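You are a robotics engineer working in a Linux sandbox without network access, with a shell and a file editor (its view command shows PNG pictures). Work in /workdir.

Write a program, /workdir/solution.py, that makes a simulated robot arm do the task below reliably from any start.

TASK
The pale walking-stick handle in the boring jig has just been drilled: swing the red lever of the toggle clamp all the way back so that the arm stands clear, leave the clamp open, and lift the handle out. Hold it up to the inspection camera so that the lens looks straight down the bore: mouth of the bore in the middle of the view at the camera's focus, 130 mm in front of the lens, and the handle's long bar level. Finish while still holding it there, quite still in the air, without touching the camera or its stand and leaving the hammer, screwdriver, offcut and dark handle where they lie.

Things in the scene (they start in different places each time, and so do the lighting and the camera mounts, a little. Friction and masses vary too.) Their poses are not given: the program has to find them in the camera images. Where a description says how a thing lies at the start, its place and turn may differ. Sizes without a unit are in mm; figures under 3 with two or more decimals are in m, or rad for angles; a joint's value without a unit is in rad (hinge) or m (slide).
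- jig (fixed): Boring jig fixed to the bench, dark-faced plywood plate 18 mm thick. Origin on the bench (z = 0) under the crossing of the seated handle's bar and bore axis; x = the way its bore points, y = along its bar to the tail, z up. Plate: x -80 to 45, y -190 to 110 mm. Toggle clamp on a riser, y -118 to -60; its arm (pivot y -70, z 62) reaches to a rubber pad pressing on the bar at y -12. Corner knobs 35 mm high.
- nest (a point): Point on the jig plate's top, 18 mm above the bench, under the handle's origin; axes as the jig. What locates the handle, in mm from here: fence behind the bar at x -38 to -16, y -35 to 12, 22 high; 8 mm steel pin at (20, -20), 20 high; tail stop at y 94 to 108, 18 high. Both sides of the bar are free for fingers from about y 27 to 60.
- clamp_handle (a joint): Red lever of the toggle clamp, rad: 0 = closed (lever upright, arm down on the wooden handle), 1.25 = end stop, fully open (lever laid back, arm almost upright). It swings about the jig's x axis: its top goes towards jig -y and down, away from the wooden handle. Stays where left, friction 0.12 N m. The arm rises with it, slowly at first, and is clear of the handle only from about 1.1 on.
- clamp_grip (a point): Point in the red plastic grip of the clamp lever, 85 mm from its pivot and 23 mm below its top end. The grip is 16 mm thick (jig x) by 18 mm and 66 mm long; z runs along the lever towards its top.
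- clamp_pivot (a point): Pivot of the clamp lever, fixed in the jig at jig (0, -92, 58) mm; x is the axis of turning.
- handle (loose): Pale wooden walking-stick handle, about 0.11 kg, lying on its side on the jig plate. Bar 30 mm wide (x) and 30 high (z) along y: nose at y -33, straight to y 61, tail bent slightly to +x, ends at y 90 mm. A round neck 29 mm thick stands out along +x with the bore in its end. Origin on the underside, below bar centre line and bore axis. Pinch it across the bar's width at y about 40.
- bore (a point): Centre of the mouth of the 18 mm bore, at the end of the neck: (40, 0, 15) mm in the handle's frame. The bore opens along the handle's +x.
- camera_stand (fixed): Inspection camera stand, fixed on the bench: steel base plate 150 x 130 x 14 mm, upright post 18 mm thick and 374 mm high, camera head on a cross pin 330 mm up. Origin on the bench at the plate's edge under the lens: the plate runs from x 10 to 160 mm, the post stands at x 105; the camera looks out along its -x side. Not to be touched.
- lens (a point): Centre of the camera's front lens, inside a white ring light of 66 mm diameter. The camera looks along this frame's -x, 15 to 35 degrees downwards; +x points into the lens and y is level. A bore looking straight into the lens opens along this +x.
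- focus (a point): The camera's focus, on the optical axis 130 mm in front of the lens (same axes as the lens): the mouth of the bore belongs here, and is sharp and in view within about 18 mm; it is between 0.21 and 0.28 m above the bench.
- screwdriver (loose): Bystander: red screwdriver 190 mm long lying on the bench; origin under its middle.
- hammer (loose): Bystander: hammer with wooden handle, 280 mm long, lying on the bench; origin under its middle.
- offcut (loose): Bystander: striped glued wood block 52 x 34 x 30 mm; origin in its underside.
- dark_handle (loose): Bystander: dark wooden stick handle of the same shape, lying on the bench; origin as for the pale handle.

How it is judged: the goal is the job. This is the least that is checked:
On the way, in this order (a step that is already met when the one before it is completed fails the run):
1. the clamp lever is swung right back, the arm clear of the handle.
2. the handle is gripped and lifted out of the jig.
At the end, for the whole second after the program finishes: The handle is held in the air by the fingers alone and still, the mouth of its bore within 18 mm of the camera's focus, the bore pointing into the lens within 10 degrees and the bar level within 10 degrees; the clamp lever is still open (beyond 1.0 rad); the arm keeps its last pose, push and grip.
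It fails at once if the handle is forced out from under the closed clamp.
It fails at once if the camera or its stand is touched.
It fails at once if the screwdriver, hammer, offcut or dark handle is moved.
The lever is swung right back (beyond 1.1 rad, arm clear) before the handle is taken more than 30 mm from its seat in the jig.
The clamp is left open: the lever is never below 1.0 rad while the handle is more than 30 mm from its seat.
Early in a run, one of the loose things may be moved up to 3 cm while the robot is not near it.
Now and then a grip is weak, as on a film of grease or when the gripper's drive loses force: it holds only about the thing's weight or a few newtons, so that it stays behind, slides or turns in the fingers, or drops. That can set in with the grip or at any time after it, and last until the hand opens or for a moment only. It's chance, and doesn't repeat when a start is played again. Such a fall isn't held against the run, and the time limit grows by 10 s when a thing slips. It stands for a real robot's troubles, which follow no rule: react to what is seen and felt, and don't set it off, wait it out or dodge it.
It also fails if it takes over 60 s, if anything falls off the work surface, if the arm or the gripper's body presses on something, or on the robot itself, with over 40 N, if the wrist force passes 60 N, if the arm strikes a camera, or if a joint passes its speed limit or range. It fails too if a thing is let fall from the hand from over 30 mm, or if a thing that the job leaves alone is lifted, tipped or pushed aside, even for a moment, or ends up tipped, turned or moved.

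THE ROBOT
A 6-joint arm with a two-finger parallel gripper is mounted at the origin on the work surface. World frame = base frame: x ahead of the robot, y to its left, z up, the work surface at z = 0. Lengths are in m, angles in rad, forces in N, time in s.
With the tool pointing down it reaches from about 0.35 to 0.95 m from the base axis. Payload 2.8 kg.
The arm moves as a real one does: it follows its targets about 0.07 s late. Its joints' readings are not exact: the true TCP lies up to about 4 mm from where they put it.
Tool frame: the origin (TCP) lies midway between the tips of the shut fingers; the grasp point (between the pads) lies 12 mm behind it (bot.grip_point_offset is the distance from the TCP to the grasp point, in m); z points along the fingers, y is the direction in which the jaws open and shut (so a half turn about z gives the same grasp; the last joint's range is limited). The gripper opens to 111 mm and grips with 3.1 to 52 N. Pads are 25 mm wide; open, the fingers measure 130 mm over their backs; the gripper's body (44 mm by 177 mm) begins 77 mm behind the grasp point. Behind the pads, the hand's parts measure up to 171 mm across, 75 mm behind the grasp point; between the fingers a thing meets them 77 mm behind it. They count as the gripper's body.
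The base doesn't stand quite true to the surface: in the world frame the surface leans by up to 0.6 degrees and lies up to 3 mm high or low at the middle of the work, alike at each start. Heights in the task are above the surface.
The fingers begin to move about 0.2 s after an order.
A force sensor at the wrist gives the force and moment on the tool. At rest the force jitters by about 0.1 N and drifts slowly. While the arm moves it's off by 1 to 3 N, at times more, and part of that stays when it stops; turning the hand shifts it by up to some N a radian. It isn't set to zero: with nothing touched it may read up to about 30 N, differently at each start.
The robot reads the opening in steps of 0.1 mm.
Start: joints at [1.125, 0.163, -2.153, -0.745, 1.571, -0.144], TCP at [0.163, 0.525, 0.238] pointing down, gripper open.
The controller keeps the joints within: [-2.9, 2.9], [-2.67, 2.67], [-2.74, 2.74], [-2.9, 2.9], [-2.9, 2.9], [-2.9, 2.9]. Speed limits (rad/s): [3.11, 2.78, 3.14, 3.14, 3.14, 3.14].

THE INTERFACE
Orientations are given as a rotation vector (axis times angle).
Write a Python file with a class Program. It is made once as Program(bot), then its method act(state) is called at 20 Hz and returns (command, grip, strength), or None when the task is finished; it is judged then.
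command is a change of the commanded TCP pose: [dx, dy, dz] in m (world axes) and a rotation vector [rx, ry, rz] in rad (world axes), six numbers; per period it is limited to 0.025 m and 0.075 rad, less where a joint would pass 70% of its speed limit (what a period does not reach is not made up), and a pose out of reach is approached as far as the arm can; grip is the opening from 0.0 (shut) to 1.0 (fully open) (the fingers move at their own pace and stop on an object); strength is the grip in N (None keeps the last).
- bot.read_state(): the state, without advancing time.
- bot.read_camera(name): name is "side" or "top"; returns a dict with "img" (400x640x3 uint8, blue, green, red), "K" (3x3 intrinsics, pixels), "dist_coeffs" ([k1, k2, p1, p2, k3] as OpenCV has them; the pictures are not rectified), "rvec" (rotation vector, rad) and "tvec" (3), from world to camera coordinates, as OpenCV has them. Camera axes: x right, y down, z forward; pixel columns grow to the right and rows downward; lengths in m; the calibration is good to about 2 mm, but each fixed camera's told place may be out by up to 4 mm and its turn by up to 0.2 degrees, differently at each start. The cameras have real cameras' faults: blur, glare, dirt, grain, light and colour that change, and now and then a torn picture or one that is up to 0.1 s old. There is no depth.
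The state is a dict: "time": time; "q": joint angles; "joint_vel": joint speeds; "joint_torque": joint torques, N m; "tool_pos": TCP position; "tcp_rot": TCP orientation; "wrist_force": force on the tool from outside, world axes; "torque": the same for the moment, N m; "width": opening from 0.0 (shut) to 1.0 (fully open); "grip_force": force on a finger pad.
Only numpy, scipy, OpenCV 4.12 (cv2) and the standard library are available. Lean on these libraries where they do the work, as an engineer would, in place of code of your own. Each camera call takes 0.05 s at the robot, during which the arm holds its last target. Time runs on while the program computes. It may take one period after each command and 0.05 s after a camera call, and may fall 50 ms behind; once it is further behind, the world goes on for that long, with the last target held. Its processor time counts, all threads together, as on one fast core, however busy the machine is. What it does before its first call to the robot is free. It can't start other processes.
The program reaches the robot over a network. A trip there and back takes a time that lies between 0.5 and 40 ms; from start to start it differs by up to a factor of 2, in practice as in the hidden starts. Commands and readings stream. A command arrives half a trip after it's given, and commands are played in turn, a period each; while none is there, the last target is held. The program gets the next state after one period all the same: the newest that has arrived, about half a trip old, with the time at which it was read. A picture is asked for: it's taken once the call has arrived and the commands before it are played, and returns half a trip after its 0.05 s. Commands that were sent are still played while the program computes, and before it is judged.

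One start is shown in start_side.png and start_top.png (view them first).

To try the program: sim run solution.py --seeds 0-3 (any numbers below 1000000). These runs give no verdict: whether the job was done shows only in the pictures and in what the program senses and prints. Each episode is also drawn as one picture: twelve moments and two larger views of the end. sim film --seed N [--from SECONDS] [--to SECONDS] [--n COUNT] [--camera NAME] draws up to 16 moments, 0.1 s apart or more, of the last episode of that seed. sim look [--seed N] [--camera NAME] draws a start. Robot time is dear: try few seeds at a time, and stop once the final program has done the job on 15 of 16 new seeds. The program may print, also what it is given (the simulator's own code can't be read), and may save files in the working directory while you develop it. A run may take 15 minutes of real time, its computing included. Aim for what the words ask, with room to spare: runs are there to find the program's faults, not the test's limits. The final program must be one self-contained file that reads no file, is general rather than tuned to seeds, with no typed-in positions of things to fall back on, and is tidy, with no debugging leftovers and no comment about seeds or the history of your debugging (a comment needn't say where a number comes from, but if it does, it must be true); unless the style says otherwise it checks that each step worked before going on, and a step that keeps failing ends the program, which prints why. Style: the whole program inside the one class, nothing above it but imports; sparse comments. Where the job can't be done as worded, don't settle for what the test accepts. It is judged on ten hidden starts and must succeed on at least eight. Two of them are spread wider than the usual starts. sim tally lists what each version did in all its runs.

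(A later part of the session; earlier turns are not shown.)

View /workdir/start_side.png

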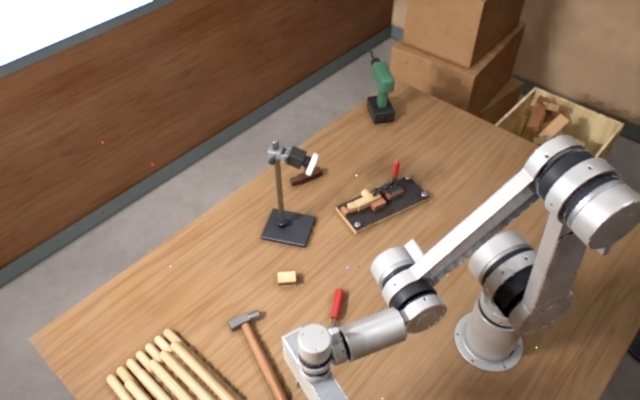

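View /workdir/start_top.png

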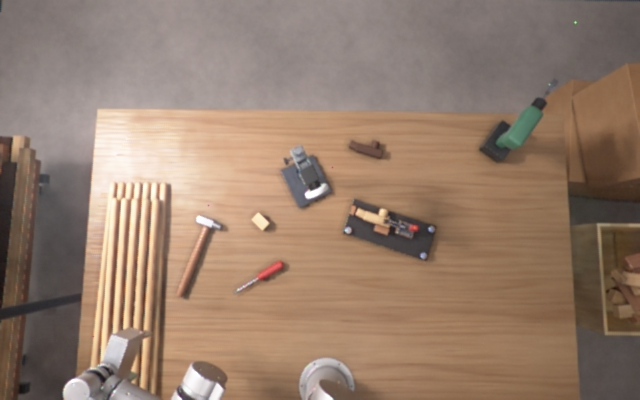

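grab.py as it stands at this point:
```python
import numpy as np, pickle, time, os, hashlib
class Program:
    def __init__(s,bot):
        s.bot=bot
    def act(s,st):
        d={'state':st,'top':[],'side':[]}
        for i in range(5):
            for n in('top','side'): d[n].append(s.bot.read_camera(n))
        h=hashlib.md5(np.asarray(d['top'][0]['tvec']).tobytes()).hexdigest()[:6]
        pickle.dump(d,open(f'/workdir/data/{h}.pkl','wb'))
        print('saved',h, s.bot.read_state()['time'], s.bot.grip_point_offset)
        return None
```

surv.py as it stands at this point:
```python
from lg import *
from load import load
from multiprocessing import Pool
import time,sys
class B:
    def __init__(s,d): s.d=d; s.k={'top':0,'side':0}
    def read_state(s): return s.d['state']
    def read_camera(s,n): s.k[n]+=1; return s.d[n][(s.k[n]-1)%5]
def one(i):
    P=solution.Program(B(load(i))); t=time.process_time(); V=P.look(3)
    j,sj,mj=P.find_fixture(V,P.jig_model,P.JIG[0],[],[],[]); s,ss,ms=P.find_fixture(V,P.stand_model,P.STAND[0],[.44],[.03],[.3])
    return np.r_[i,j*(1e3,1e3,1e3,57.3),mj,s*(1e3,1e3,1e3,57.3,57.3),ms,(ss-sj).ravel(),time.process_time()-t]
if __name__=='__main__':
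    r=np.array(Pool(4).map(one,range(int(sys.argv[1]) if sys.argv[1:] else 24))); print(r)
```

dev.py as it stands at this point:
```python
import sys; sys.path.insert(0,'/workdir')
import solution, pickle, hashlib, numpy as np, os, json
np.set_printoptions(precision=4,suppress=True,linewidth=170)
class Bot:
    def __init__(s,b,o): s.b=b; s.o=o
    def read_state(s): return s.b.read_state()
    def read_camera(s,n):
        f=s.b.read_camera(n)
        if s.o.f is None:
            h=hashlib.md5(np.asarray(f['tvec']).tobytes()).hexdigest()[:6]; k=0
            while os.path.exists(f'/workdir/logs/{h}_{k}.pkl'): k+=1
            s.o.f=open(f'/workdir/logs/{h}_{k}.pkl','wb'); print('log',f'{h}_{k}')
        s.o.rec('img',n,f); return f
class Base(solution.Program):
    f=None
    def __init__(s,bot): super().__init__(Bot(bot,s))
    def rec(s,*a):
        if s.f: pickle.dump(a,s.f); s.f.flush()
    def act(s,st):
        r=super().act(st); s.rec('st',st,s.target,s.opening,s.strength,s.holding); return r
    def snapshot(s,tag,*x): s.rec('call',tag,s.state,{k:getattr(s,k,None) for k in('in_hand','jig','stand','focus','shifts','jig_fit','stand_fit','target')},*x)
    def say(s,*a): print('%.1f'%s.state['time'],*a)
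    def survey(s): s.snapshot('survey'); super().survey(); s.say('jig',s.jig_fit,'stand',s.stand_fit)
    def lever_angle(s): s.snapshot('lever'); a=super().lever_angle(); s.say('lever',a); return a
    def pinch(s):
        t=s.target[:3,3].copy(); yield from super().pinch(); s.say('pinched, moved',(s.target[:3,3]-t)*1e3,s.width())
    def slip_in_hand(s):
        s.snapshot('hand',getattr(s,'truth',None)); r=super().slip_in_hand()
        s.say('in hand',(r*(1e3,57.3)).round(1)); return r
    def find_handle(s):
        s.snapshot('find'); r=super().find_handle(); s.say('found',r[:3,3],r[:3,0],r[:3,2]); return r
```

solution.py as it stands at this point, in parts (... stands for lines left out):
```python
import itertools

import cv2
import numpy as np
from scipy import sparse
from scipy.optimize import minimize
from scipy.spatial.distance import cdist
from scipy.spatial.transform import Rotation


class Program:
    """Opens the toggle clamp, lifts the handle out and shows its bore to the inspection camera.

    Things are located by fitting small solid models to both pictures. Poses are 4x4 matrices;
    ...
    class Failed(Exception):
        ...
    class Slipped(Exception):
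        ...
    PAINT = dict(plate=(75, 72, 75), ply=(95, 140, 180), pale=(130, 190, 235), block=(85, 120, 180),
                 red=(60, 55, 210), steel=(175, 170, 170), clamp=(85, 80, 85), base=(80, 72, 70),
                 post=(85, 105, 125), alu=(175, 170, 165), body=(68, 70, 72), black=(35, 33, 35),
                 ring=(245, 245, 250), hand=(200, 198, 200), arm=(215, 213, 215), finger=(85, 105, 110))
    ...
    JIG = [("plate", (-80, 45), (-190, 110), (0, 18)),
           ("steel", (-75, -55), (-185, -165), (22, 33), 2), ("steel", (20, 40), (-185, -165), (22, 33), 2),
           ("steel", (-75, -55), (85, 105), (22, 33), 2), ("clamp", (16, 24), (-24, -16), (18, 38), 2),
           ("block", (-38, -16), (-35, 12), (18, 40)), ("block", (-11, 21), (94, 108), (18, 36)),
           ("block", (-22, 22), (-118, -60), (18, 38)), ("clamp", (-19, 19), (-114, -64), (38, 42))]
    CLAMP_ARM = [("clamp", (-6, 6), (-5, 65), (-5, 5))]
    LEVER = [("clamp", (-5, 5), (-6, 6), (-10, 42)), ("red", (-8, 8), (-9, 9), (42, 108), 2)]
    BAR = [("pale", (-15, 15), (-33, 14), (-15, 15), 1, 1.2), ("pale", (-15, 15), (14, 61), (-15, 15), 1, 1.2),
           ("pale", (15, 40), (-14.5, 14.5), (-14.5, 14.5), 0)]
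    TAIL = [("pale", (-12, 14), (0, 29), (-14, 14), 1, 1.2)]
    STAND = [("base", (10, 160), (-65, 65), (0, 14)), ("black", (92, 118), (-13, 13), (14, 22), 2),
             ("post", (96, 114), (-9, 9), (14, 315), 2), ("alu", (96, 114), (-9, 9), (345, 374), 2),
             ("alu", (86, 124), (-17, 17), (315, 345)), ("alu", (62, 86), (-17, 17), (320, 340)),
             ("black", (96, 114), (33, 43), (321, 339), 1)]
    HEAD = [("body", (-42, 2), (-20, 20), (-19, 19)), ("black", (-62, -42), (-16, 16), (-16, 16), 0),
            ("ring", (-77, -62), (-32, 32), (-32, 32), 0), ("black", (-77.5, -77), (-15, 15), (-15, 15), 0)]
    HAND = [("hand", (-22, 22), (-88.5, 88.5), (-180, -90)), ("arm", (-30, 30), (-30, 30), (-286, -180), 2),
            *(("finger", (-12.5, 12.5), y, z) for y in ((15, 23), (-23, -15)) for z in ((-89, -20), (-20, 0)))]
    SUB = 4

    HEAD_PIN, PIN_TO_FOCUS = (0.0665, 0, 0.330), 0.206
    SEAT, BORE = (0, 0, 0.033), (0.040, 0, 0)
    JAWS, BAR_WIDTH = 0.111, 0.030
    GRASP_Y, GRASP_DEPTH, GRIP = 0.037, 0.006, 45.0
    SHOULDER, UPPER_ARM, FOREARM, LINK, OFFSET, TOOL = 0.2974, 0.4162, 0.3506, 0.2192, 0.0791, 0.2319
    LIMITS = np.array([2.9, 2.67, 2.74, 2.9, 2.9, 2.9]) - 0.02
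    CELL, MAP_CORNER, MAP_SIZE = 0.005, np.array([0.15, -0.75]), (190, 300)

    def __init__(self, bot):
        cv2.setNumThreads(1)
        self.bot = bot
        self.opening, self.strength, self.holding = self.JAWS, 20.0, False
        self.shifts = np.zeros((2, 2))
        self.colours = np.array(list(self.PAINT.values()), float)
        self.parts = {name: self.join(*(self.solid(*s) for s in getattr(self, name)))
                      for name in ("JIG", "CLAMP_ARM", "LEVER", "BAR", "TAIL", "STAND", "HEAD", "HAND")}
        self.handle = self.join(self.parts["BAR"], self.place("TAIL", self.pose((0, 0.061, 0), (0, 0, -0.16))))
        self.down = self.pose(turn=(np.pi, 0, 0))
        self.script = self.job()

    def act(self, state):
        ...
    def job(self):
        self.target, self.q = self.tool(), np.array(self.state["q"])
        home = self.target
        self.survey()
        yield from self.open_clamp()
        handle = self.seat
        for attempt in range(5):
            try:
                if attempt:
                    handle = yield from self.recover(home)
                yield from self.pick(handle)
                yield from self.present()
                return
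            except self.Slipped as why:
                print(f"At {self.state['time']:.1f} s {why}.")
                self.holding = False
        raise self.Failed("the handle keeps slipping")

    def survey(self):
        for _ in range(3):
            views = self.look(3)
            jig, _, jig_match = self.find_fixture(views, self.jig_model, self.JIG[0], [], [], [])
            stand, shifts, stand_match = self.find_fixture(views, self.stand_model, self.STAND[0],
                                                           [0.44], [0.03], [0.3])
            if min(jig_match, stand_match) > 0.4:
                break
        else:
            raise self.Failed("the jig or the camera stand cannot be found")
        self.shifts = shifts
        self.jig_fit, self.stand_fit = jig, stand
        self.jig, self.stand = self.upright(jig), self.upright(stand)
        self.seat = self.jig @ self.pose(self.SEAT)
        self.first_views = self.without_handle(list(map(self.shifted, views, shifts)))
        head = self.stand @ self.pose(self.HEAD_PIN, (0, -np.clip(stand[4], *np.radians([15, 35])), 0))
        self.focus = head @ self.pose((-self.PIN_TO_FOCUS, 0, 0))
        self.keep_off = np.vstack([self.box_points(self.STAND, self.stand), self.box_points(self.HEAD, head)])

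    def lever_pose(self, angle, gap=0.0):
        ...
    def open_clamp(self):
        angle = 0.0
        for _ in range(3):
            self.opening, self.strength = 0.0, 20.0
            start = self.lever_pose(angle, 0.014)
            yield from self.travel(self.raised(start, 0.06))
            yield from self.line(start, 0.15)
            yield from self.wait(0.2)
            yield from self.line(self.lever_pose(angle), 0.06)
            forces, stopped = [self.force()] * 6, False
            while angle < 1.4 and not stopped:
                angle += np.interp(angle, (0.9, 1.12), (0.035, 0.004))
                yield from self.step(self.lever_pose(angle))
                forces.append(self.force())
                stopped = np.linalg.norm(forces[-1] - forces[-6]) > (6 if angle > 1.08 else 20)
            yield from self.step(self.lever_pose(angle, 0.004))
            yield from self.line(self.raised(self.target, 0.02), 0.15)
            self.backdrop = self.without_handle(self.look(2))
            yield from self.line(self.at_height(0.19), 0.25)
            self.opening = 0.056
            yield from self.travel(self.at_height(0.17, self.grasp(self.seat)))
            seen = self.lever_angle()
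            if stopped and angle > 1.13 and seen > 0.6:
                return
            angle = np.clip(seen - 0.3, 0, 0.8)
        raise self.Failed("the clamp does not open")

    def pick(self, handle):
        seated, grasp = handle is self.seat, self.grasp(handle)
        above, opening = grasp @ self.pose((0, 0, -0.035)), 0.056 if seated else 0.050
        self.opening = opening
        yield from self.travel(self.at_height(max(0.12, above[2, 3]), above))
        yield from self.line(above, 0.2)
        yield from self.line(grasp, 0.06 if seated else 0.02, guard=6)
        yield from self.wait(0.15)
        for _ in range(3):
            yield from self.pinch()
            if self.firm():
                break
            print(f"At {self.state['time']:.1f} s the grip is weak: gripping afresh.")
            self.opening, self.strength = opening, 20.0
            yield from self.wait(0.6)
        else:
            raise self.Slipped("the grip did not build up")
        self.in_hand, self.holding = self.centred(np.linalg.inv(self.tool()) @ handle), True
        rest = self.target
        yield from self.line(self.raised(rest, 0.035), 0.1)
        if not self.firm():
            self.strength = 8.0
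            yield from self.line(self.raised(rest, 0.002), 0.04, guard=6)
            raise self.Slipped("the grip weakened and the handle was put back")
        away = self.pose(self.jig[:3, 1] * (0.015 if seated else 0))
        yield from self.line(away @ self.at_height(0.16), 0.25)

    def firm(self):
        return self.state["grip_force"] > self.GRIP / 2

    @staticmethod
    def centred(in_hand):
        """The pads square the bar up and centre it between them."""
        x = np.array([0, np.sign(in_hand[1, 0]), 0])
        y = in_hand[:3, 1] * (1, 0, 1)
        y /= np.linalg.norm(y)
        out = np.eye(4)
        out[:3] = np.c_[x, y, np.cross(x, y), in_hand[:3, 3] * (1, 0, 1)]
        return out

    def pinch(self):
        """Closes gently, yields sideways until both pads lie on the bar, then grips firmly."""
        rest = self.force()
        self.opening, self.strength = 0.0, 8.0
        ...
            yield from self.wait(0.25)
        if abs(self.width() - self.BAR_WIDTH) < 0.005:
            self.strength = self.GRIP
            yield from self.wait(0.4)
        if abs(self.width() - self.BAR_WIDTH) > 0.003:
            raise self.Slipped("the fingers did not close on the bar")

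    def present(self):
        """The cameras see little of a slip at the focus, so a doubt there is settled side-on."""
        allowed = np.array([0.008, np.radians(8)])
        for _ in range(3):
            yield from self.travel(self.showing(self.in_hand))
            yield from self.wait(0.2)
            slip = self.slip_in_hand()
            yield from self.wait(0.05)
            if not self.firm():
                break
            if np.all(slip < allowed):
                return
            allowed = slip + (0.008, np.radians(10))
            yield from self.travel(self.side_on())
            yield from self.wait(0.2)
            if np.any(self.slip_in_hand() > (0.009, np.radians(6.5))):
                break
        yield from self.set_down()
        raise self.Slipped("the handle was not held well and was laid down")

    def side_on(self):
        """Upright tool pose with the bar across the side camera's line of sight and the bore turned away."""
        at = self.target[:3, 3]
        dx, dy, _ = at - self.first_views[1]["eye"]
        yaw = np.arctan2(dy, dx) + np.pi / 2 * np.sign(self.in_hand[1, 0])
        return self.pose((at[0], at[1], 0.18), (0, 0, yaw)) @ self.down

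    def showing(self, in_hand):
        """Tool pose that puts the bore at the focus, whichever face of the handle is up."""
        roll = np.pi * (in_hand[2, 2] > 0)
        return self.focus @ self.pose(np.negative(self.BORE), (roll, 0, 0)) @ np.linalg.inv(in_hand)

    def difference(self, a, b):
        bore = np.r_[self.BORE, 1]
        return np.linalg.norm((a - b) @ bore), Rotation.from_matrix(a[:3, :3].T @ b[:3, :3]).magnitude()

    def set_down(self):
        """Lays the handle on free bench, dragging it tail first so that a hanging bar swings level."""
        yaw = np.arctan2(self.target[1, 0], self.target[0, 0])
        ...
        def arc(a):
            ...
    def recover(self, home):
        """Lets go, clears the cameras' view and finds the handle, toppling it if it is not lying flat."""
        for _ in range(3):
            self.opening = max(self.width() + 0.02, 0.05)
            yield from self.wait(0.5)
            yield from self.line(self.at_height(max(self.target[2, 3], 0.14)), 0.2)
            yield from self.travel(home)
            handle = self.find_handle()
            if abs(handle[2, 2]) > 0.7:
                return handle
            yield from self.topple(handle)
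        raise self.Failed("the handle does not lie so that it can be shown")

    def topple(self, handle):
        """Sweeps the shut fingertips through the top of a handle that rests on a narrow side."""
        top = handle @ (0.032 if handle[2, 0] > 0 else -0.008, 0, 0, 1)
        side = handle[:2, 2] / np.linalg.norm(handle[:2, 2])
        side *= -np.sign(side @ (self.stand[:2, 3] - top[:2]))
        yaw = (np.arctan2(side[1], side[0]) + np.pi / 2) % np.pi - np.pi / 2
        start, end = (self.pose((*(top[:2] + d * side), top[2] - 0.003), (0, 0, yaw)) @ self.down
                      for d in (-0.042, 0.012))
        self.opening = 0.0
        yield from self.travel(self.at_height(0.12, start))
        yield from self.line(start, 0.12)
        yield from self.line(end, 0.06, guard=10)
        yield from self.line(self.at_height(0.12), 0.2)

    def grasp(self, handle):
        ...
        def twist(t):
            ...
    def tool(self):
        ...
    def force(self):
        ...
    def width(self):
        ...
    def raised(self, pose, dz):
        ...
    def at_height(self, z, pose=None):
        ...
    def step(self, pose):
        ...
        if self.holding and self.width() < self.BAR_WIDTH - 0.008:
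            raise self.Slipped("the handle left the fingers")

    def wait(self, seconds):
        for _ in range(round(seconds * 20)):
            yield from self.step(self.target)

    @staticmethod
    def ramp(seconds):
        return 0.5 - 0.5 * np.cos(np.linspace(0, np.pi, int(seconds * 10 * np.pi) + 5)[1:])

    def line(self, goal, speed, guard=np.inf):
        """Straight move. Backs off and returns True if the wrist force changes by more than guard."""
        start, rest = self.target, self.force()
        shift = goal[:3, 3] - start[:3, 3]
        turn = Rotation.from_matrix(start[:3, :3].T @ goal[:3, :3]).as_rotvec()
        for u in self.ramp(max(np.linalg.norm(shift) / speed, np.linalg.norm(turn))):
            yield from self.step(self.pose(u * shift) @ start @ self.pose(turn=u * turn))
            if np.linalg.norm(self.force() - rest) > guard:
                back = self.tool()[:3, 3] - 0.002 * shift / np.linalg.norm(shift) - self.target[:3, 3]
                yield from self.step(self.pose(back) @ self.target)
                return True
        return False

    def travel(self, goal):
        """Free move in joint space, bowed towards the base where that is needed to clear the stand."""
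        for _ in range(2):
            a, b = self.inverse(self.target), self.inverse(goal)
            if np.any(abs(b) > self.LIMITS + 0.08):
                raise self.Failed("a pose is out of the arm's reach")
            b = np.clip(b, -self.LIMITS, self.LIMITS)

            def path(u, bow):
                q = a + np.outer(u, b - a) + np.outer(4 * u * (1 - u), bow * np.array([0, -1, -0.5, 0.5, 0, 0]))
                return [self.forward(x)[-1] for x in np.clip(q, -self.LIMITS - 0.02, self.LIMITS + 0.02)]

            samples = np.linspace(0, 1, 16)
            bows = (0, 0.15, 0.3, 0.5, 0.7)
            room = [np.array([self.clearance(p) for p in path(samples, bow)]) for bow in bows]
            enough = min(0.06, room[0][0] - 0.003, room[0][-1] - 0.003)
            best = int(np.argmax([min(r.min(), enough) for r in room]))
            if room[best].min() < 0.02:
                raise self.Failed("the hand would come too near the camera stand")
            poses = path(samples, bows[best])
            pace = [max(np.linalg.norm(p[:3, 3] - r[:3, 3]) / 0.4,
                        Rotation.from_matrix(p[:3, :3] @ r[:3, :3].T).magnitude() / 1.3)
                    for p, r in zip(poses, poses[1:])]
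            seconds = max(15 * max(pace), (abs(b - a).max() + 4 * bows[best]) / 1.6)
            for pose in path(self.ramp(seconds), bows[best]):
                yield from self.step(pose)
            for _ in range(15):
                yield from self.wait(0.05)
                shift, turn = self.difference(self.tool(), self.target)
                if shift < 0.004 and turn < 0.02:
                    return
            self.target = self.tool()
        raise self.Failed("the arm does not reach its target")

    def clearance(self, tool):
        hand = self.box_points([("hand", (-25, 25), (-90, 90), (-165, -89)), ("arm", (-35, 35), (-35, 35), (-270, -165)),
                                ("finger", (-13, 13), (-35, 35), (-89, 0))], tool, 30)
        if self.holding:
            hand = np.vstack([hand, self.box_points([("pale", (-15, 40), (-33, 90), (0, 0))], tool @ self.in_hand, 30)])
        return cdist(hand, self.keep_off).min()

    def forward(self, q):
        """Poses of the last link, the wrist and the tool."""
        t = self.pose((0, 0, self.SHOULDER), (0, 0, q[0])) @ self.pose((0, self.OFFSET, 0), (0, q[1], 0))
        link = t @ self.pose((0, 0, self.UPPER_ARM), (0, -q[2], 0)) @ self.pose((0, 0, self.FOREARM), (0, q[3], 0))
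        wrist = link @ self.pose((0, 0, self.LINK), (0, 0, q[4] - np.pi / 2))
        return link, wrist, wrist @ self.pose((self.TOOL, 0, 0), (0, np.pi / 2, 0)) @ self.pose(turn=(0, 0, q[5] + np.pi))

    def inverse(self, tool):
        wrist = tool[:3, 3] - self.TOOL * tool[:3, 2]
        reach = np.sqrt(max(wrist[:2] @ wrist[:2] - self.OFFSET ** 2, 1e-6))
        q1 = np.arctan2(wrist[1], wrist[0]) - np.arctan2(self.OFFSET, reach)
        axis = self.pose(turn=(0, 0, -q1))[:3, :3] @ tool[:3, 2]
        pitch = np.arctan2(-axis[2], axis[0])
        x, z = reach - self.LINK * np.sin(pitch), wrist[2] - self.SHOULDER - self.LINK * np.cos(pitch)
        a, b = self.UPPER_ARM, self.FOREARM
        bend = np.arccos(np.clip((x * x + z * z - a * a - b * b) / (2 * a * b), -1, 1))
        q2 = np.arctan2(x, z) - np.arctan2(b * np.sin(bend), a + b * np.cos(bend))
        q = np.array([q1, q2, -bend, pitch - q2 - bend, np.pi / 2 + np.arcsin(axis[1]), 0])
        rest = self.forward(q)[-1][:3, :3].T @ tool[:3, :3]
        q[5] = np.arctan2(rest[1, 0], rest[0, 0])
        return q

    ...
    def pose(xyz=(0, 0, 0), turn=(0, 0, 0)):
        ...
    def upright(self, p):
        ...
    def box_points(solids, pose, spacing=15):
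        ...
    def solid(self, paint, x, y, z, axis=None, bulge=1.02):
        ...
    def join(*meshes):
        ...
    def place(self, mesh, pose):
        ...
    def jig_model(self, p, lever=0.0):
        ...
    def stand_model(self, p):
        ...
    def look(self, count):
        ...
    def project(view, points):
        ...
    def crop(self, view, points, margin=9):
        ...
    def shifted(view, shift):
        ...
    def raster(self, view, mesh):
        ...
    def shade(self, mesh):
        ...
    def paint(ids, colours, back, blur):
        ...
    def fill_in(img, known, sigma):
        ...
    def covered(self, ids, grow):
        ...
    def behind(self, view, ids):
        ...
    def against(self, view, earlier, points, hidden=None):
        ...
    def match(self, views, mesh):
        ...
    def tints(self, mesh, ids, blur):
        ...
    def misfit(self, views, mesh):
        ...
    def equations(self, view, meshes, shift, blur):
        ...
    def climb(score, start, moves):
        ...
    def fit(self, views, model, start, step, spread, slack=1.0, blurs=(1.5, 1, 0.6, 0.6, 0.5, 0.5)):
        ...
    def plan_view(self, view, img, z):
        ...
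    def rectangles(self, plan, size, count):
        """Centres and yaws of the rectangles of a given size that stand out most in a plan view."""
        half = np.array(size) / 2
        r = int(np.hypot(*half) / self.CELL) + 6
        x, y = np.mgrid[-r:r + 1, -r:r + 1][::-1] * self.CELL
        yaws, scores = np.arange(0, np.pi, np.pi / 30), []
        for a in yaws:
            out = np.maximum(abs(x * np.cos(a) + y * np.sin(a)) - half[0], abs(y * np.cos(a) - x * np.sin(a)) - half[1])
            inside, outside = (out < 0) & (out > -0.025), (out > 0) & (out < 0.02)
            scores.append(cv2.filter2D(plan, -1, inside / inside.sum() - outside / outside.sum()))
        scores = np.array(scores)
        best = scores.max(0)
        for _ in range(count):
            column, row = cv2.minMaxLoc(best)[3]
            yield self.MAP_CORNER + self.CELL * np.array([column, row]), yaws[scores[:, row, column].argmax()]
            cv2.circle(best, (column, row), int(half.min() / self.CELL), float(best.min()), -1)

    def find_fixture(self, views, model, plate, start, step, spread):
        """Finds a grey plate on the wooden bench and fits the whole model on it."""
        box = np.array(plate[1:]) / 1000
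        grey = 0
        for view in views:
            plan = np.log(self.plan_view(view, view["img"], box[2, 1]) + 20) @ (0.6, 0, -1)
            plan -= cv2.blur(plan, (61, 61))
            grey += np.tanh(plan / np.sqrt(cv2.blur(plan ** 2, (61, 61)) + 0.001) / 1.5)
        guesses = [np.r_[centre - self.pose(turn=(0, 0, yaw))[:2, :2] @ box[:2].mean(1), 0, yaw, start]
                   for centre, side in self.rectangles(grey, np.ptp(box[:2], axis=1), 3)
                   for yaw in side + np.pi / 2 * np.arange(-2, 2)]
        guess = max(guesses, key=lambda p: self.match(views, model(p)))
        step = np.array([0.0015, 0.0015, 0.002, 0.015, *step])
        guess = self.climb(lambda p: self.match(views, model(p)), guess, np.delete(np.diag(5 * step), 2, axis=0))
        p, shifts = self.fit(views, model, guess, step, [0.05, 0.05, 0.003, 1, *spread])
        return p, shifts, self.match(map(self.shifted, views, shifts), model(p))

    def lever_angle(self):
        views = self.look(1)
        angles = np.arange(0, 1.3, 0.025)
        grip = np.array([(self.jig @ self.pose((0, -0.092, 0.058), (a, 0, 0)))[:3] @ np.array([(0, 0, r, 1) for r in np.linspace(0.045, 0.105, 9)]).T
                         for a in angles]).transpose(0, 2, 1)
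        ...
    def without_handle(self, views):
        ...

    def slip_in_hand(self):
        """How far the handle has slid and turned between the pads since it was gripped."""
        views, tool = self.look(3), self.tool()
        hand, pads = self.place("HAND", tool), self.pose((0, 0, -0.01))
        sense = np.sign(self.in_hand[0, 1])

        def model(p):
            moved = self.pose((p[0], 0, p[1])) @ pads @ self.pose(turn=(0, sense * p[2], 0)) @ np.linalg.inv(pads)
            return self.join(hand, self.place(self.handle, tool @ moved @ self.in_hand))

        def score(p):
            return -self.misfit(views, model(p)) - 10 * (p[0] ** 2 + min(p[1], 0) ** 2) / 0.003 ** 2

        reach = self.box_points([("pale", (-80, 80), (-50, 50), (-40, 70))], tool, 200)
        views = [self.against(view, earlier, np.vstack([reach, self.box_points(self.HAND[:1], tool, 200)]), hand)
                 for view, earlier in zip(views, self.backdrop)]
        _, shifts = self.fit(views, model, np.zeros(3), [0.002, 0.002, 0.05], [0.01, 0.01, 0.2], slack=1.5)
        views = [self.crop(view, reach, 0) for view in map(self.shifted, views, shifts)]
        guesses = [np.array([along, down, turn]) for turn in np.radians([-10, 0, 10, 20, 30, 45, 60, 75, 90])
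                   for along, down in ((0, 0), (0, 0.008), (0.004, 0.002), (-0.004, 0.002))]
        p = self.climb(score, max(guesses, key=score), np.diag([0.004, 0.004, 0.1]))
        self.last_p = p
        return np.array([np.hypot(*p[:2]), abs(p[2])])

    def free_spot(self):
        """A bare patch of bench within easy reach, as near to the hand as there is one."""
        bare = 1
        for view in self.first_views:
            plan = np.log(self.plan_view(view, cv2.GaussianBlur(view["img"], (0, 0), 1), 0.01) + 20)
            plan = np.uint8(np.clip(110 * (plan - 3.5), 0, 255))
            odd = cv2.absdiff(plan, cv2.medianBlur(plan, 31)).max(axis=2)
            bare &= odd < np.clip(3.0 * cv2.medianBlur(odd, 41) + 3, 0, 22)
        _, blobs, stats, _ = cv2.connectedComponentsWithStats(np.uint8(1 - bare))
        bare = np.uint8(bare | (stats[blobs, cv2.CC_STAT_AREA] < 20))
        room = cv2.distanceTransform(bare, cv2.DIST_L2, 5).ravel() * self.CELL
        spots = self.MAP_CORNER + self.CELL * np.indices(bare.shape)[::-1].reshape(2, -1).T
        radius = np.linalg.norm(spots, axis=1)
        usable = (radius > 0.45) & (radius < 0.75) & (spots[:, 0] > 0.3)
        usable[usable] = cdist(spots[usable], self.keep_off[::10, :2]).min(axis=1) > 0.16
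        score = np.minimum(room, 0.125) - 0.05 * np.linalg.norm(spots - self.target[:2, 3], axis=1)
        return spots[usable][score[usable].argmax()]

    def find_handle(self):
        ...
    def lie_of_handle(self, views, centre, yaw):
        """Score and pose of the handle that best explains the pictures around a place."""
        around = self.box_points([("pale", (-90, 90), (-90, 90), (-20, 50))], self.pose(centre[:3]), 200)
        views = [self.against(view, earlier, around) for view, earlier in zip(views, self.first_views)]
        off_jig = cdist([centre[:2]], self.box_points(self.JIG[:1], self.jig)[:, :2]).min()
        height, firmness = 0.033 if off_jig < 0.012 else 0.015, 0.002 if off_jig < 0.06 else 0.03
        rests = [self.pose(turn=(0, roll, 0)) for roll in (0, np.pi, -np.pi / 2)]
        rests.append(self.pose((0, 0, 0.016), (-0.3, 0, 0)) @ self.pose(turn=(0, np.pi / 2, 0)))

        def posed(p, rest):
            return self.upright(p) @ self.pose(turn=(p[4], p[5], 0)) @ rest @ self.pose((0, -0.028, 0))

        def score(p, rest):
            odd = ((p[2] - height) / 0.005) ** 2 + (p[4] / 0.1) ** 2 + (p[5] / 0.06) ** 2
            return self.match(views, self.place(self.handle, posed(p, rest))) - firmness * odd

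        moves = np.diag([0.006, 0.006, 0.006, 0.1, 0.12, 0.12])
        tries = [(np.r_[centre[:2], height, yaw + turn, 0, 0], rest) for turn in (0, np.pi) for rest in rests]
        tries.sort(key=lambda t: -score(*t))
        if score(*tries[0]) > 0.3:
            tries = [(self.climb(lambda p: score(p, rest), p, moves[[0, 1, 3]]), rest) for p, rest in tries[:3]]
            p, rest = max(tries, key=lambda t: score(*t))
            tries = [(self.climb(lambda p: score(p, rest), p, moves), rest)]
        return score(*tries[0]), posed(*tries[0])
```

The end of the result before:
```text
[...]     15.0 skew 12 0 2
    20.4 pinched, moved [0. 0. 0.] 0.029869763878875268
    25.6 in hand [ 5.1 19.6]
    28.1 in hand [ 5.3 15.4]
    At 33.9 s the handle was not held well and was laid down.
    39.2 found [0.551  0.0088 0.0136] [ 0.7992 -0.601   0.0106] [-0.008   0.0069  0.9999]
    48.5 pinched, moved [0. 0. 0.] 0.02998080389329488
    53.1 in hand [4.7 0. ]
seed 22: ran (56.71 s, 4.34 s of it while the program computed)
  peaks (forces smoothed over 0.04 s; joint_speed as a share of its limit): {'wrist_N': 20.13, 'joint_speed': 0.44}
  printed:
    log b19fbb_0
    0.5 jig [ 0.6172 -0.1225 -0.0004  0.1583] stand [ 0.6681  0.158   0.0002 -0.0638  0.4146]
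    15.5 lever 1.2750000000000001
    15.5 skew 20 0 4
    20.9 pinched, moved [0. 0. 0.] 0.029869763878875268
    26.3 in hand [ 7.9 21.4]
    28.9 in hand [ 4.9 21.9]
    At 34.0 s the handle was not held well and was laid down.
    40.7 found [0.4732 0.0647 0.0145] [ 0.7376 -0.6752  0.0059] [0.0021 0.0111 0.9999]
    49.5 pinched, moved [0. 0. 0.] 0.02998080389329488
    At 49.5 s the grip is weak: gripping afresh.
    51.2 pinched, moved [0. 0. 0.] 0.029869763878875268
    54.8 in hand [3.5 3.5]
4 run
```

```bash
cd /workdir; export OMP_NUM_THREADS=1 OPENBLAS_NUM_THREADS=1; python3 - <<'E'
s=open('solution.py').read()
def rep(a,b):
    global s
    assert s.count(a)==1,a
    s=s.replace(a,b)
def between(a,b,new):
    global s
    i=s.index(a); j=s.index(b,i) if b else len(s); s=s[:i]+new+s[j:]
rep("import itertools\n\n","")
rep("from scipy.spatial.distance import cdist\n","from scipy.spatial import KDTree\n")
rep("self.keep_off = np.vstack([self.box_points(self.STAND, self.stand), self.box_points(self.HEAD, head)])","self.keep_off = KDTree(np.vstack([self.box_points(self.STAND, self.stand), self.box_points(self.HEAD, head)]))")
rep("""        usable[usable] = cdist(spots[usable], self.keep_off[::10, :2]).min(axis=1) > 0.16
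""","""        usable[usable] = KDTree(self.keep_off.data[:, :2]).query(spots[usable])[0] > 0.16
""")
rep("off_jig = cdist([centre[:2]], self.box_points(self.JIG[:1], self.jig)[:, :2]).min()","off_jig = KDTree(self.box_points(self.JIG[:1], self.jig)[:, :2]).query(centre[:2])[0]")
rep("2.9, 2.9]) - 0.02","2.9, 2.9]) - 0.01")
between("    @staticmethod\n    def ramp","    def line(",'''    @staticmethod
    def ramp(seconds):
        """Progress at each period of a move that would take this long at full speed throughout."""
        periods = int(seconds * 20) + 1
        speed = np.convolve(np.ones(periods), np.hanning(min(periods + 6, 14))[1:-1])
        return np.cumsum(speed) / speed.sum()

''')
between("    def travel(","    def forward(",'''    def travel(self, goal):
        """Free move in joint space, bowed towards the base where that is needed to clear the stand."""
        if not self.reachable(goal):
            raise self.Failed("a pose is out of the arm's reach")
        for _ in range(2):
            a, b = self.inverse(self.target), self.inverse(goal)

            def path(u, bow):
                q = a + np.outer(u, b - a) + np.outer(4 * u * (1 - u), bow * np.array([0, -1, -0.5, 0.5, 0, 0]))
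                return [self.forward(x) for x in np.clip(q, -self.LIMITS, self.LIMITS)]

            enough = max(0.02, min(0.06, self.clearance(self.target), self.clearance(goal)) - 0.008)
            for bow in (0, 0.15, 0.3, 0.5, 0.7):
                poses = path(np.linspace(0, 1, 21), bow)
                if min(map(self.clearance, poses)) > enough:
                    break
            else:
                raise self.Failed("the hand would come too near the camera stand")
            pace = max(max(np.linalg.norm(p[:3, 3] - r[:3, 3]) / 0.42, self.difference(p, r)[1] / 1.3)
                       for p, r in zip(poses, poses[1:]))
            for pose in path(self.ramp(max(20 * pace, (abs(b - a).max() + 4 * bow) / 1.6)), bow):
                yield from self.step(pose)
            for _ in range(15):
                yield from self.wait(0.05)
                shift, turn = self.difference(self.tool(), goal)
                if shift < 0.004 and turn < 0.02:
                    return
            self.target = self.tool()
        raise self.Failed("the arm does not reach its target")

    def reachable(self, tool):
        return np.all(abs(self.inverse(tool)) <= self.LIMITS)

    def clearance(self, tool):
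        """Distance from the hand, and what it holds, to the camera stand."""
        points = self.hull
        if self.holding:
            points = np.vstack([points, self.box_points(self.HANDLE_BOX, self.in_hand)])
        return self.keep_off.query(points @ tool[:3, :3].T + tool[:3, 3])[0].min()

    def overhead(self, tool):
        """The pose straight above: over the open clamp's height, or low enough to pass under the camera."""
        high = self.at_height(max(0.19, tool[2, 3]), tool)
        return high if self.clearance(high) > 0.045 else self.at_height(max(0.08, tool[2, 3]), tool)

''')
rep('''        """Poses of the last link, the wrist and the tool."""
''','')
rep("        return link, wrist, wrist @ self.pose((self.TOOL","        return wrist @ self.pose((self.TOOL")
rep("self.forward(q)[-1][:3, :3]","self.forward(q)[:3, :3]")
rep("    SUB = 4\n",'    HANDLE_BOX = [("pale", (-15, 40), (-33, 90), (-15, 15))]\n    SUB = 4\n')
rep("        self.down = ","        self.hull = self.box_points(self.HAND, np.eye(4), 20)\n        self.down = ")
rep("""        yield from self.travel(self.at_height(max(0.12, above[2, 3]), above))
        yield from self.line(above, 0.2)
        yield from self.line(grasp, 0.06 if seated else 0.02, guard=6)
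        yield from self.wait(0.15)
""","""        if self.clearance(grasp) < 0.015:
            raise self.Failed("the handle lies too near the camera stand")
        yield from self.travel(self.overhead(above))
        yield from self.line(above, 0.22)
        yield from self.line(grasp, 0.05 if seated else 0.02, guard=6)
        yield from self.wait(0.15)
""")
rep("away @ self.at_height(0.16)","away @ self.overhead(self.target)")
rep("yield from self.travel(self.at_height(0.17, self.grasp(self.seat)))","yield from self.travel(self.overhead(self.grasp(self.seat)))")
rep("self.line(self.at_height(max(self.target[2, 3], 0.14)), 0.2)","self.line(self.overhead(self.target), 0.25)")
rep("yield from self.travel(self.at_height(0.12, start))","yield from self.travel(self.overhead(start))")
rep("""        yield from self.line(self.at_height(0.12), 0.2)
""","""        yield from self.line(self.raised(self.target, 0.03), 0.1)
""")
between("    def present(","    def side_on",'''    def present(self):
        """The cameras see little of a slip at the focus, so a doubt there is settled side-on."""
        allowed = np.array([0.008, np.radians(8)])
        for _ in range(3):
            yield from self.travel(self.showing(self.in_hand))
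            yield from self.wait(0.2)
            slip, _ = self.slip_in_hand()
            yield from self.wait(0.05)
            if not self.firm():
                break
            if np.all(slip < allowed):
                return
            allowed = slip + (0.008, np.radians(10))
            yield from self.travel(self.side_on())
            yield from self.wait(0.2)
            slip, seen = self.slip_in_hand()
            if np.any(slip > (0.009, np.radians(6.5))):
                if self.state["time"] < self.LAST_REGRASP or slip[1] > np.radians(40):
                    break
                self.in_hand, allowed = seen, np.array([0.012, np.radians(15)])
        yield from self.set_down()
        raise self.Slipped("the handle was not held well and was laid down")

''')
between("    def showing(","    def difference",'''    def showing(self, in_hand):
        """Tool pose with the bore at the focus, either face of the handle up; tilted a little less if out of reach."""
        held = self.pose(np.negative(self.BORE), (np.pi * (in_hand[2, 2] > 0), 0, 0)) @ np.linalg.inv(in_hand)
        poses = [self.focus @ self.pose(turn=(0, less, 0)) @ held for less in np.radians(range(7))]
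        return next(filter(self.reachable, poses), poses[0])

''')
rep("    SHOULDER,","    LAST_REGRASP = 44.0\n    SHOULDER,")
between("        def model(p):\n            moved","        def score(p):",'''        def moved(p):
            turn = pads @ self.pose(turn=(0, sense * p[2], 0)) @ np.linalg.inv(pads)
            return self.pose((p[0], 0, p[1])) @ turn @ self.in_hand

        def model(p):
            return self.join(hand, self.place(self.handle, tool @ moved(p)))

''')
rep("""        self.last_p = p
        return np.array([np.hypot(*p[:2]), abs(p[2])])
""","""        return np.array([np.hypot(*p[:2]), abs(p[2])]), moved(p)
""")
rep('"""How far the handle has slid and turned between the pads since it was gripped."""','"""How far the handle has slid and turned between the pads, and its pose in the hand now."""')
rep("        self.target, self.q = self.tool(), np.array(self.state[\"q\"])\n        home = self.target\n","        home = self.target = self.tool()\n")
open('solution.py','w').write(s)
s=open('dev.py').read()
s=s.replace("(r*(1e3,57.3))","(r[0]*(1e3,57.3))")
open('dev.py','w').write(s)
E
sim run grab.py --seeds 24-47 > g.log; echo "$(cat order.txt) $(grep saved g.log | awk '{print $2}' | tr '\n' ' ')" > order.txt; python3 surv.py 48 | tail -24
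```

```text
 [  24.    991.83  644.25    1.16 -179.98    0.39  647.17  302.23    3.64    9.41   31.95    0.79   -0.43   -0.22    0.63   -0.4     1.19]
 [  25.    418.39 -308.57    0.08  -31.68    0.74  705.47   40.39    0.45   28.43   19.47    0.88    0.25    0.43   -0.4     0.06    1.09]
 [  26.    570.69  -77.1     0.66   26.73    0.77  648.34  164.33    0.27    6.63   28.15    0.78    0.49    0.08   -0.24    0.26    1.12]
 [  27.    436.52  -43.69   -0.13   -1.07    0.64  698.58  190.      0.07    0.74   32.      0.81    0.1    -0.09    0.28    0.2     1.09]
 [  28.    482.22  -77.74    0.43    4.12    0.69  646.95  308.87    1.38   24.65   30.12    0.84    0.34    0.     -0.12    0.21    1.14]
 [  29.    526.    -25.93   -1.15   -8.25    0.72  669.57   34.32   -1.1    16.66   33.09    0.84    0.21    0.06    0.1     0.22    1.17]
 [  30.    992.96  641.2    -0.19 -179.72    0.32  685.04  109.73    0.74   17.63   26.88    0.82    0.21    0.6    -0.59   -0.45    1.21]
 [  31.    529.61 -171.79   -0.4   -22.17    0.67  724.49  132.37   -0.44   29.4    23.66    0.79   -0.09   -0.39    0.52    0.56    1.16]
 [  32.    577.8   -68.      1.37   17.68    0.82  723.51  130.35    1.88   14.2    25.52    0.86    0.2     0.03   -0.05    0.19    1.05]
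 [  33.    537.52  -75.38    0.1     6.3     0.85  598.91  133.64    0.42   -3.88   17.66    0.82    0.18   -0.05    0.11    0.      1.08]
 [  34.    461.28 -125.78   -0.6     2.32    0.66  639.84  239.51    0.06   19.12   29.59    0.81    0.45    0.26   -0.27   -0.01    1.11]
 [  35.    544.9  -245.28   -1.29  -13.1     0.79  644.7   279.08   -0.49    0.34   34.02    0.78   -0.07    0.09    0.24    0.06    1.19]
 [  36.    555.36  -34.83    0.66    7.1     0.77  666.91  143.88    0.71    8.37   26.33    0.83    0.69    0.07   -0.27    0.14    1.08]
 [  37.    511.97 -238.79    0.57  -12.62    0.83  647.26   84.16    1.39   20.33   19.15    0.83    0.31    0.04   -0.18    0.34    1.13]
 [  38.    557.68 -203.75   -0.47    1.76    0.77  623.13  188.85    0.2    -2.87   27.07    0.82    0.34    0.23   -0.24    0.2     1.08]
 [  39.    540.54  -75.46    0.38  -12.5     0.74  633.4   215.97    0.93   18.89   18.53    0.8     0.13   -0.05   -0.15   -0.02    1.2 ]
 [  40.    517.75  -75.84    0.68  -27.8     0.76  663.64  153.39    1.33   -2.03   26.72    0.82    0.53    0.02   -0.37    0.26    1.21]
 [  41.    527.37 -169.15    2.45   20.25    0.77  609.5   209.01    3.43   26.01   19.74    0.8     0.57   -0.06   -0.29    0.51    1.25]
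 [  42.    576.15 -231.27    0.26  -17.14    0.78  696.29  107.21    0.19   28.21   25.12    0.83    0.41   -0.     -0.3     0.32    1.09]
 [  43.    512.33 -217.48    0.55    3.79    0.77  621.23  133.72    2.16   26.72   18.13    0.85    0.3    -0.05   -0.13    0.19    1.21]
 [  44.    517.51 -264.21    0.87   26.92    0.81  664.2   308.65    1.67    9.44   32.98    0.79    0.58    0.4    -0.21    0.08    1.15]
 [  45.    569.26 -216.4    -1.06  -13.19    0.78  649.16   85.32   -1.3    25.79   29.48    0.78    0.29   -0.01   -0.08    0.23    1.14]
 [  46.    567.7  -266.53   -0.3    -4.33    0.77  663.55  136.61    0.31   11.77   29.34    0.81    0.59    0.27   -0.42   -0.03    1.04]
 [  47.    608.28 -186.63    0.77  -40.68    0.74  711.01  172.17    1.56   23.3    24.58    0.86   -0.17   -0.07    0.11    0.41    1.16]]
```

```bash
cd /workdir; export OMP_NUM_THREADS=1 OPENBLAS_NUM_THREADS=1; python3 - <<'E'
from surv import *
rows=[]
for i in(24,30):
    P=solution.Program(B(load(i))); V=P.look(3); orr=P.rectangles; G=[]
    def r(plan,size,c):
        G.append(plan); o=list(orr(plan,size,6)); print(o); return o
    P.rectangles=r; om=P.match
    j=P.find_fixture(V,P.jig_model,P.JIG[0],[],[],[]); print(j)
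    g=np.rot90(np.dstack([np.clip(128+60*G[0],0,255)]*3)).astype(np.uint8)
    rows.append(np.hstack([np.clip(v['img'],0,255).astype(np.uint8) for v in V]+[cv2.resize(g[:,::-1],(632,400))]))
cv2.imwrite('z.png',np.vstack(rows))
E
```

View /workdir/z.png

```text
[(array([ 0.46, -0.27]), np.float64(0.0)), (array([1.  , 0.75]), np.float64(0.0)), (array([1.  , 0.68]), np.float64(0.0)), (array([1.  , 0.61]), np.float64(0.0)), (array([ 1.  , -0.17]), np.float64(0.0)), (array([ 1.  , -0.26]), np.float64(0.0))]
(array([ 0.99,  0.64,  0.  , -3.14]), array([[-0.35,  0.66],
       [-0.21, -0.78]]), np.float32(0.38646308))
[(array([1.  , 0.61]), np.float64(0.0)), (array([1.  , 0.68]), np.float64(0.0)), (array([1.  , 0.48]), np.float64(0.0)), (array([ 0.57, -0.29]), np.float64(2.827433388230814)), (array([1.  , 0.55]), np.float64(0.0)), (array([1.  , 0.75]), np.float64(0.0))]
(array([ 0.6 , -0.25,  0.  , -0.28]), array([[-0.23,  0.38],
       [ 0.08, -0.58]]), np.float32(0.7117775))
```

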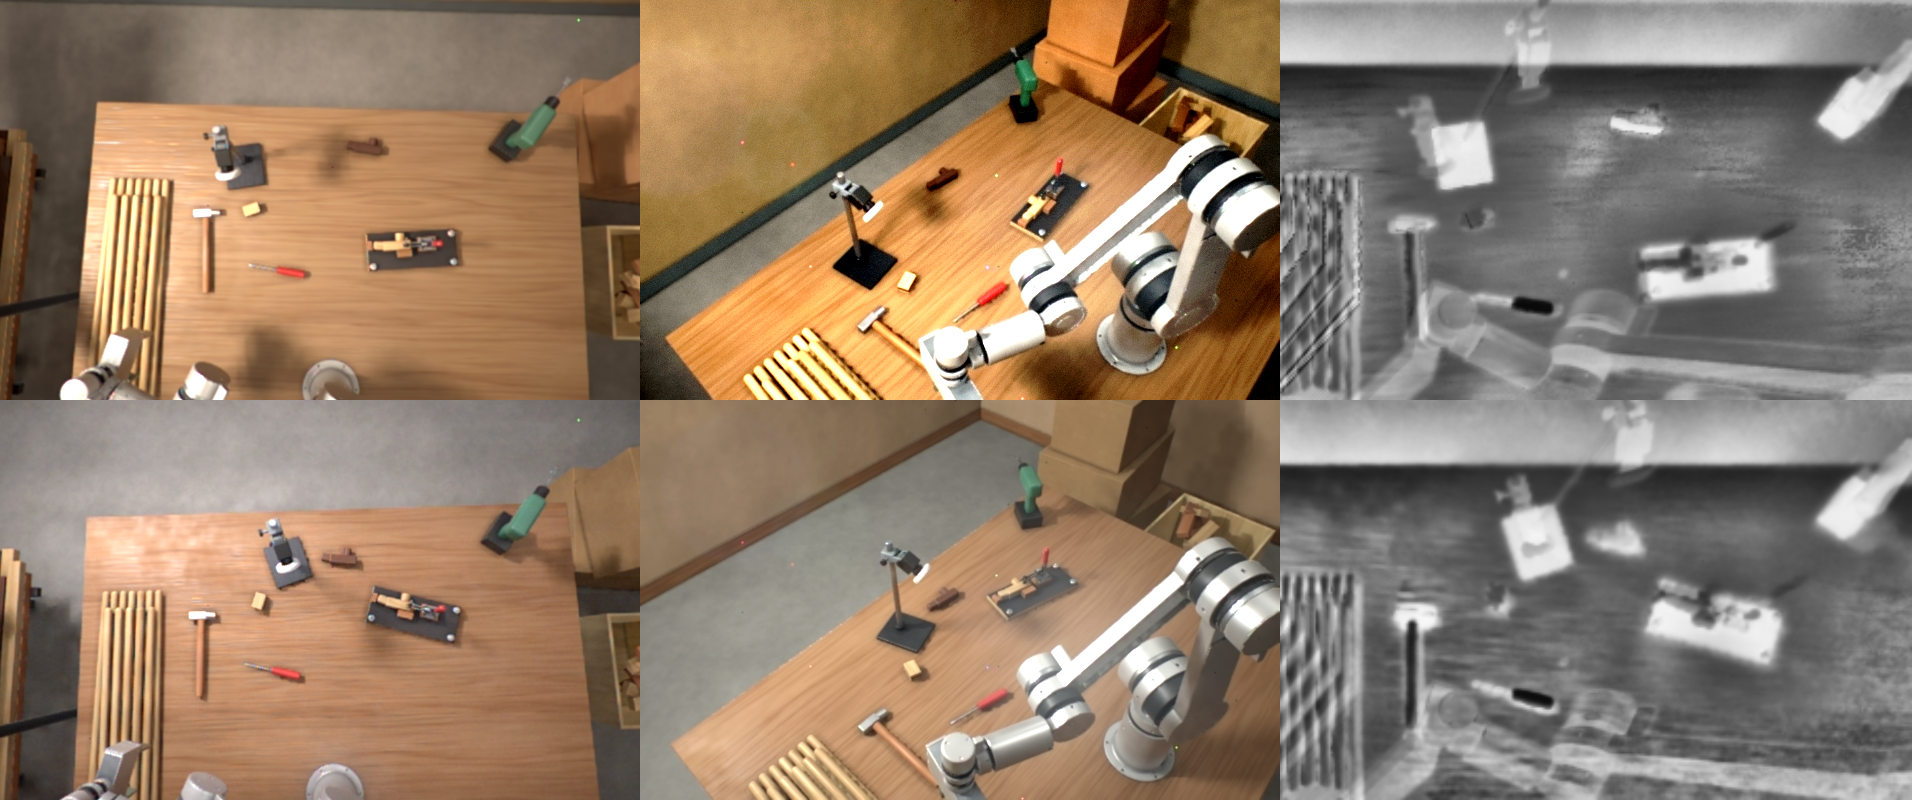

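```bash
cd /workdir; export OMP_NUM_THREADS=1 OPENBLAS_NUM_THREADS=1; python3 - <<'E'
s=open('solution.py').read()
def rep(a,b):
    global s
    assert s.count(a)==1,a
    s=s.replace(a,b)
def between(a,b,new):
    global s
    i=s.index(a); j=s.index(b,i) if b else len(s); s=s[:i]+new+s[j:]
rep("""        best = scores.max(0)
""","""        best = np.where(np.linalg.norm(self.cells, axis=2) < 0.95, scores.max(0), scores.min())
""")
rep("yield self.MAP_CORNER + self.CELL * np.array([column, row]), yaws","yield self.cells[row, column], yaws")
rep("        self.down = ","        self.cells = self.MAP_CORNER + self.CELL * np.indices(self.MAP_SIZE).T\n        self.down = ")
rep("spots = self.MAP_CORNER + self.CELL * np.indices(bare.shape)[::-1].reshape(2, -1).T","spots = self.cells.reshape(-1, 2)")
between("        guesses = [np.r_[centre","        return p, shifts, self.match",'''        guesses = [np.r_[centre - self.pose(turn=(0, 0, yaw))[:2, :2] @ box[:2].mean(1), 0, yaw, start]
                   for centre, side in self.rectangles(grey, np.ptp(box[:2], axis=1), 4)
                   for yaw in side + np.pi / 2 * np.arange(-2, 2)]
        step, refined = np.array([0.0015, 0.0015, 0.002, 0.015, *step]), []

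        def score(p):
            return self.match(views, model(p))

        for guess in sorted(guesses, key=score, reverse=True)[:5]:
            refined.append(self.climb(score, guess, np.delete(np.diag(5 * step), 2, axis=0)))
            if score(refined[-1]) > 0.6:
                break
        p, shifts = self.fit(views, model, max(refined, key=score), step, [0.05, 0.05, 0.003, 1, *spread])
''')
rep("(0.0665, 0, 0.330)","(0.0665, 0, 0.331)")
rep("min(jig_match, stand_match) > 0.4:","jig_match > 0.42 and stand_match > 0.5:")
open('solution.py','w').write(s)
E
python3 surv.py 48
```

```text
[[   0.    563.5  -214.09   -1.61  -21.38    0.79  685.58  214.58   -1.21   -5.65   33.66    0.78   -0.1    -0.08    0.22    0.48    1.2 ]
 [   1.    552.53  -23.93    1.03    5.21    0.8   661.93  196.96    1.95   14.46   19.07    0.75   -0.08    0.06    0.24    0.03    1.25]
 [   2.    422.27 -115.96    0.35  -15.76    0.69  717.52  133.51    0.6    -0.51   24.18    0.8     0.15    0.14   -0.     -0.04    1.21]
 [   3.    542.01 -222.02    0.82   10.57    0.77  718.21  185.61    0.86   12.96   23.35    0.83    0.45    0.16   -0.14    0.37    1.15]
 [   4.    566.25 -203.4    -0.71  -12.01    0.78  706.42  107.29    0.29   11.8    23.55    0.82    0.52   -0.01   -0.14    0.66    1.17]
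 [   5.    489.75 -141.44   -0.21   -0.33    0.78  648.72  166.4    -0.28    2.39   20.01    0.81    0.58    0.09    0.02    0.5     1.14]
 [   6.    419.12 -108.77    0.83    9.7     0.65  669.08  192.55    2.01   25.89   17.45    0.82    0.21    0.36   -0.31   -0.18    1.35]
 [   7.    634.18  -84.67   -0.43    8.56    0.82  667.2   144.07    0.02    4.63   20.      0.85    0.6     0.19   -0.23    0.05    1.21]
 [   8.    505.09  -33.24    0.84   31.97    0.72  588.47  280.47    0.91    3.99   19.65    0.79    0.27   -0.02    0.11    0.2     1.23]
 [   9.    520.73 -275.84   -1.68  -20.06    0.81  665.8   203.4    -2.55   -2.77   15.37    0.81    0.22    0.04    0.01    0.32    1.21]
 [  10.    535.41 -127.95   -1.26    5.72    0.79  631.14  159.92   -1.27    6.7    27.84    0.79    0.32    0.22   -0.26    0.27    1.14]
 [  11.    502.06 -224.62    1.04  -17.35    0.8   675.17  293.08    1.36   13.24   26.01    0.71    0.7     0.14   -0.2     0.12    1.24]
 [  12.    482.74   26.35    0.88  -17.78    0.61  701.93  209.93    0.36   14.58   15.08    0.83    0.52    0.01   -0.3     0.46    1.95]
 [  13.    523.66 -195.46   -0.6     1.61    0.78  759.53  140.26    0.09   24.93   15.8     0.82    0.05   -0.      0.06    0.61    1.16]
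 [  14.    538.25  -95.36    1.14    1.79    0.78  640.91  113.27    1.57   -3.6    26.57    0.82    0.34    0.11   -0.14    0.13    1.14]
 [  15.    488.41 -170.37   -0.62  -38.03    0.77  605.94  209.62   -0.41   25.51   22.91    0.8    -0.19    0.1     0.13    0.16    1.19]
 [  16.    445.84  -30.99    0.91   21.59    0.71  660.68  113.86    1.66   19.69   16.3     0.84    0.13   -0.04    0.2    -0.2     1.23]
 [  17.    613.54 -174.62    2.39  -19.67    0.82  678.39  144.92    3.18   16.31   16.67    0.85    0.33   -0.04   -0.17    0.45    1.24]
 [  18.    447.46 -189.69   -0.73  -16.29    0.71  677.86  160.06   -0.6    21.63   30.45    0.76    0.63    0.26   -0.5     0.37    1.13]
 [  19.    547.19  -41.74   -0.37  -12.42    0.8   623.43  319.27   -0.07   11.14   22.62    0.79    0.36    0.09   -0.25    0.08    1.27]
 [  20.    533.92 -213.42    1.      9.03    0.74  655.54  229.25    1.1     4.23   20.69    0.78    0.33    0.01    0.03    0.1     1.18]
 [  21.    585.31 -160.95   -0.23  -30.      0.8   668.38  239.74   -0.36   19.07   34.05    0.83   -0.2    -0.09    0.27    0.6     1.22]
 [  22.    617.27 -122.58   -0.58    9.02    0.77  667.94  157.91   -0.05   -3.63   24.13    0.81    0.3    -0.21    0.02    0.4     1.13]
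 [  23.    611.65 -132.05   -0.45   -4.63    0.82  668.65   93.24   -0.5     7.13   16.07    0.88    0.37   -0.08   -0.16    0.5     1.08]
 [  24.    472.   -217.95    2.21    4.76    0.77  647.06  301.99    3.24    9.36   32.56    0.78    0.04   -0.11    0.13    0.3     1.18]
 [  25.    418.39 -308.57    0.08  -31.68    0.74  705.41   40.39    0.48   28.27   20.01    0.88    0.21    0.48   -0.44    0.12    1.14]
 [  26.    570.69  -77.1     0.66   26.73    0.77  648.31  164.35    0.31    6.63   28.96    0.78    0.51    0.09   -0.24    0.26    1.14]
 [  27.    436.52  -43.69   -0.13   -1.07    0.64  698.44  189.95    0.05    0.78   32.77    0.81    0.11   -0.11    0.26    0.22    1.17]
 [  28.    482.22  -77.74    0.43    4.12    0.69  646.73  308.89    1.25   24.65   30.61    0.83    0.36   -0.04   -0.12    0.22    1.18]
 [  29.    526.    -25.93   -1.15   -8.25    0.72  669.32   34.44   -1.09   16.48   33.58    0.84    0.2     0.05    0.08    0.3     1.13]
 [  30.    600.7  -249.05    0.94  -15.89    0.71  685.11  109.59    0.84   17.72   28.21    0.82    0.43    0.15   -0.53    0.31    1.21]
 [  31.    529.61 -171.79   -0.4   -22.17    0.67  724.35  132.27   -0.57   29.57   24.06    0.79   -0.07   -0.44    0.49    0.57    1.24]
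 [  32.    577.8   -68.      1.37   17.68    0.82  723.17  130.45    1.96   14.19   26.15    0.85    0.25   -0.01   -0.07    0.18    1.1 ]
 [  33.    537.52  -75.38    0.1     6.3     0.85  598.85  133.51    0.12   -3.8    17.72    0.82    0.16   -0.05    0.08    0.04    1.14]
 [  34.    461.28 -125.78   -0.6     2.32    0.66  639.78  239.17   -0.14   19.17   30.16    0.81    0.37    0.26   -0.31    0.05    1.11]
 [  35.    544.9  -245.28   -1.29  -13.1     0.79  644.69  278.65   -0.71    0.45   34.84    0.77   -0.13    0.12    0.18    0.09    1.22]
 [  36.    555.36  -34.83    0.66    7.1     0.77  666.87  143.83    0.79    8.39   26.87    0.83    0.67    0.09   -0.29    0.21    1.13]
 [  37.    511.97 -238.79    0.57  -12.62    0.83  647.11   84.27    1.31   20.34   19.98    0.83    0.34   -0.01   -0.17    0.3     1.14]
 [  38.    557.68 -203.75   -0.47    1.76    0.77  622.78  189.12    0.41   -2.98   27.87    0.83    0.4     0.19   -0.25    0.21    1.04]
 [  39.    540.54  -75.46    0.38  -12.5     0.74  633.51  215.7     0.91   19.01   19.43    0.8     0.1    -0.03   -0.18    0.03    1.16]
 [  40.    517.75  -75.84    0.68  -27.8     0.76  663.78  153.23    1.26   -1.97   27.5     0.82    0.5     0.1    -0.34    0.31    1.24]
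 [  41.    527.37 -169.15    2.45   20.25    0.77  609.58  208.87    3.15   26.01   20.37    0.79    0.59   -0.1    -0.28    0.53    1.21]
 [  42.    576.15 -231.27    0.26  -17.14    0.78  696.51  107.17    0.49   28.49   26.37    0.83    0.46    0.03   -0.22    0.32    1.12]
 [  43.    512.33 -217.48    0.55    3.79    0.77  620.99  133.76    1.9    26.65   18.55    0.85    0.31   -0.11   -0.17    0.16    1.19]
 [  44.    517.51 -264.21    0.87   26.92    0.81  664.16  308.17    1.59    9.56   34.33    0.79    0.52    0.39   -0.3     0.11    1.16]
 [  45.    569.26 -216.4    -1.06  -13.19    0.78  648.75   85.38   -1.28   25.7    29.66    0.77    0.28   -0.1    -0.13    0.29    1.11]
 [  46.    567.7  -266.53   -0.3    -4.33    0.77  663.33  136.66    0.17   11.8    30.12    0.81    0.6     0.22   -0.43   -0.02    1.06]
 [  47.    608.28 -186.63    0.77  -40.68    0.74  711.04  171.96    1.39   23.39   25.49    0.86   -0.18   -0.08    0.11    0.4     1.13]]
```

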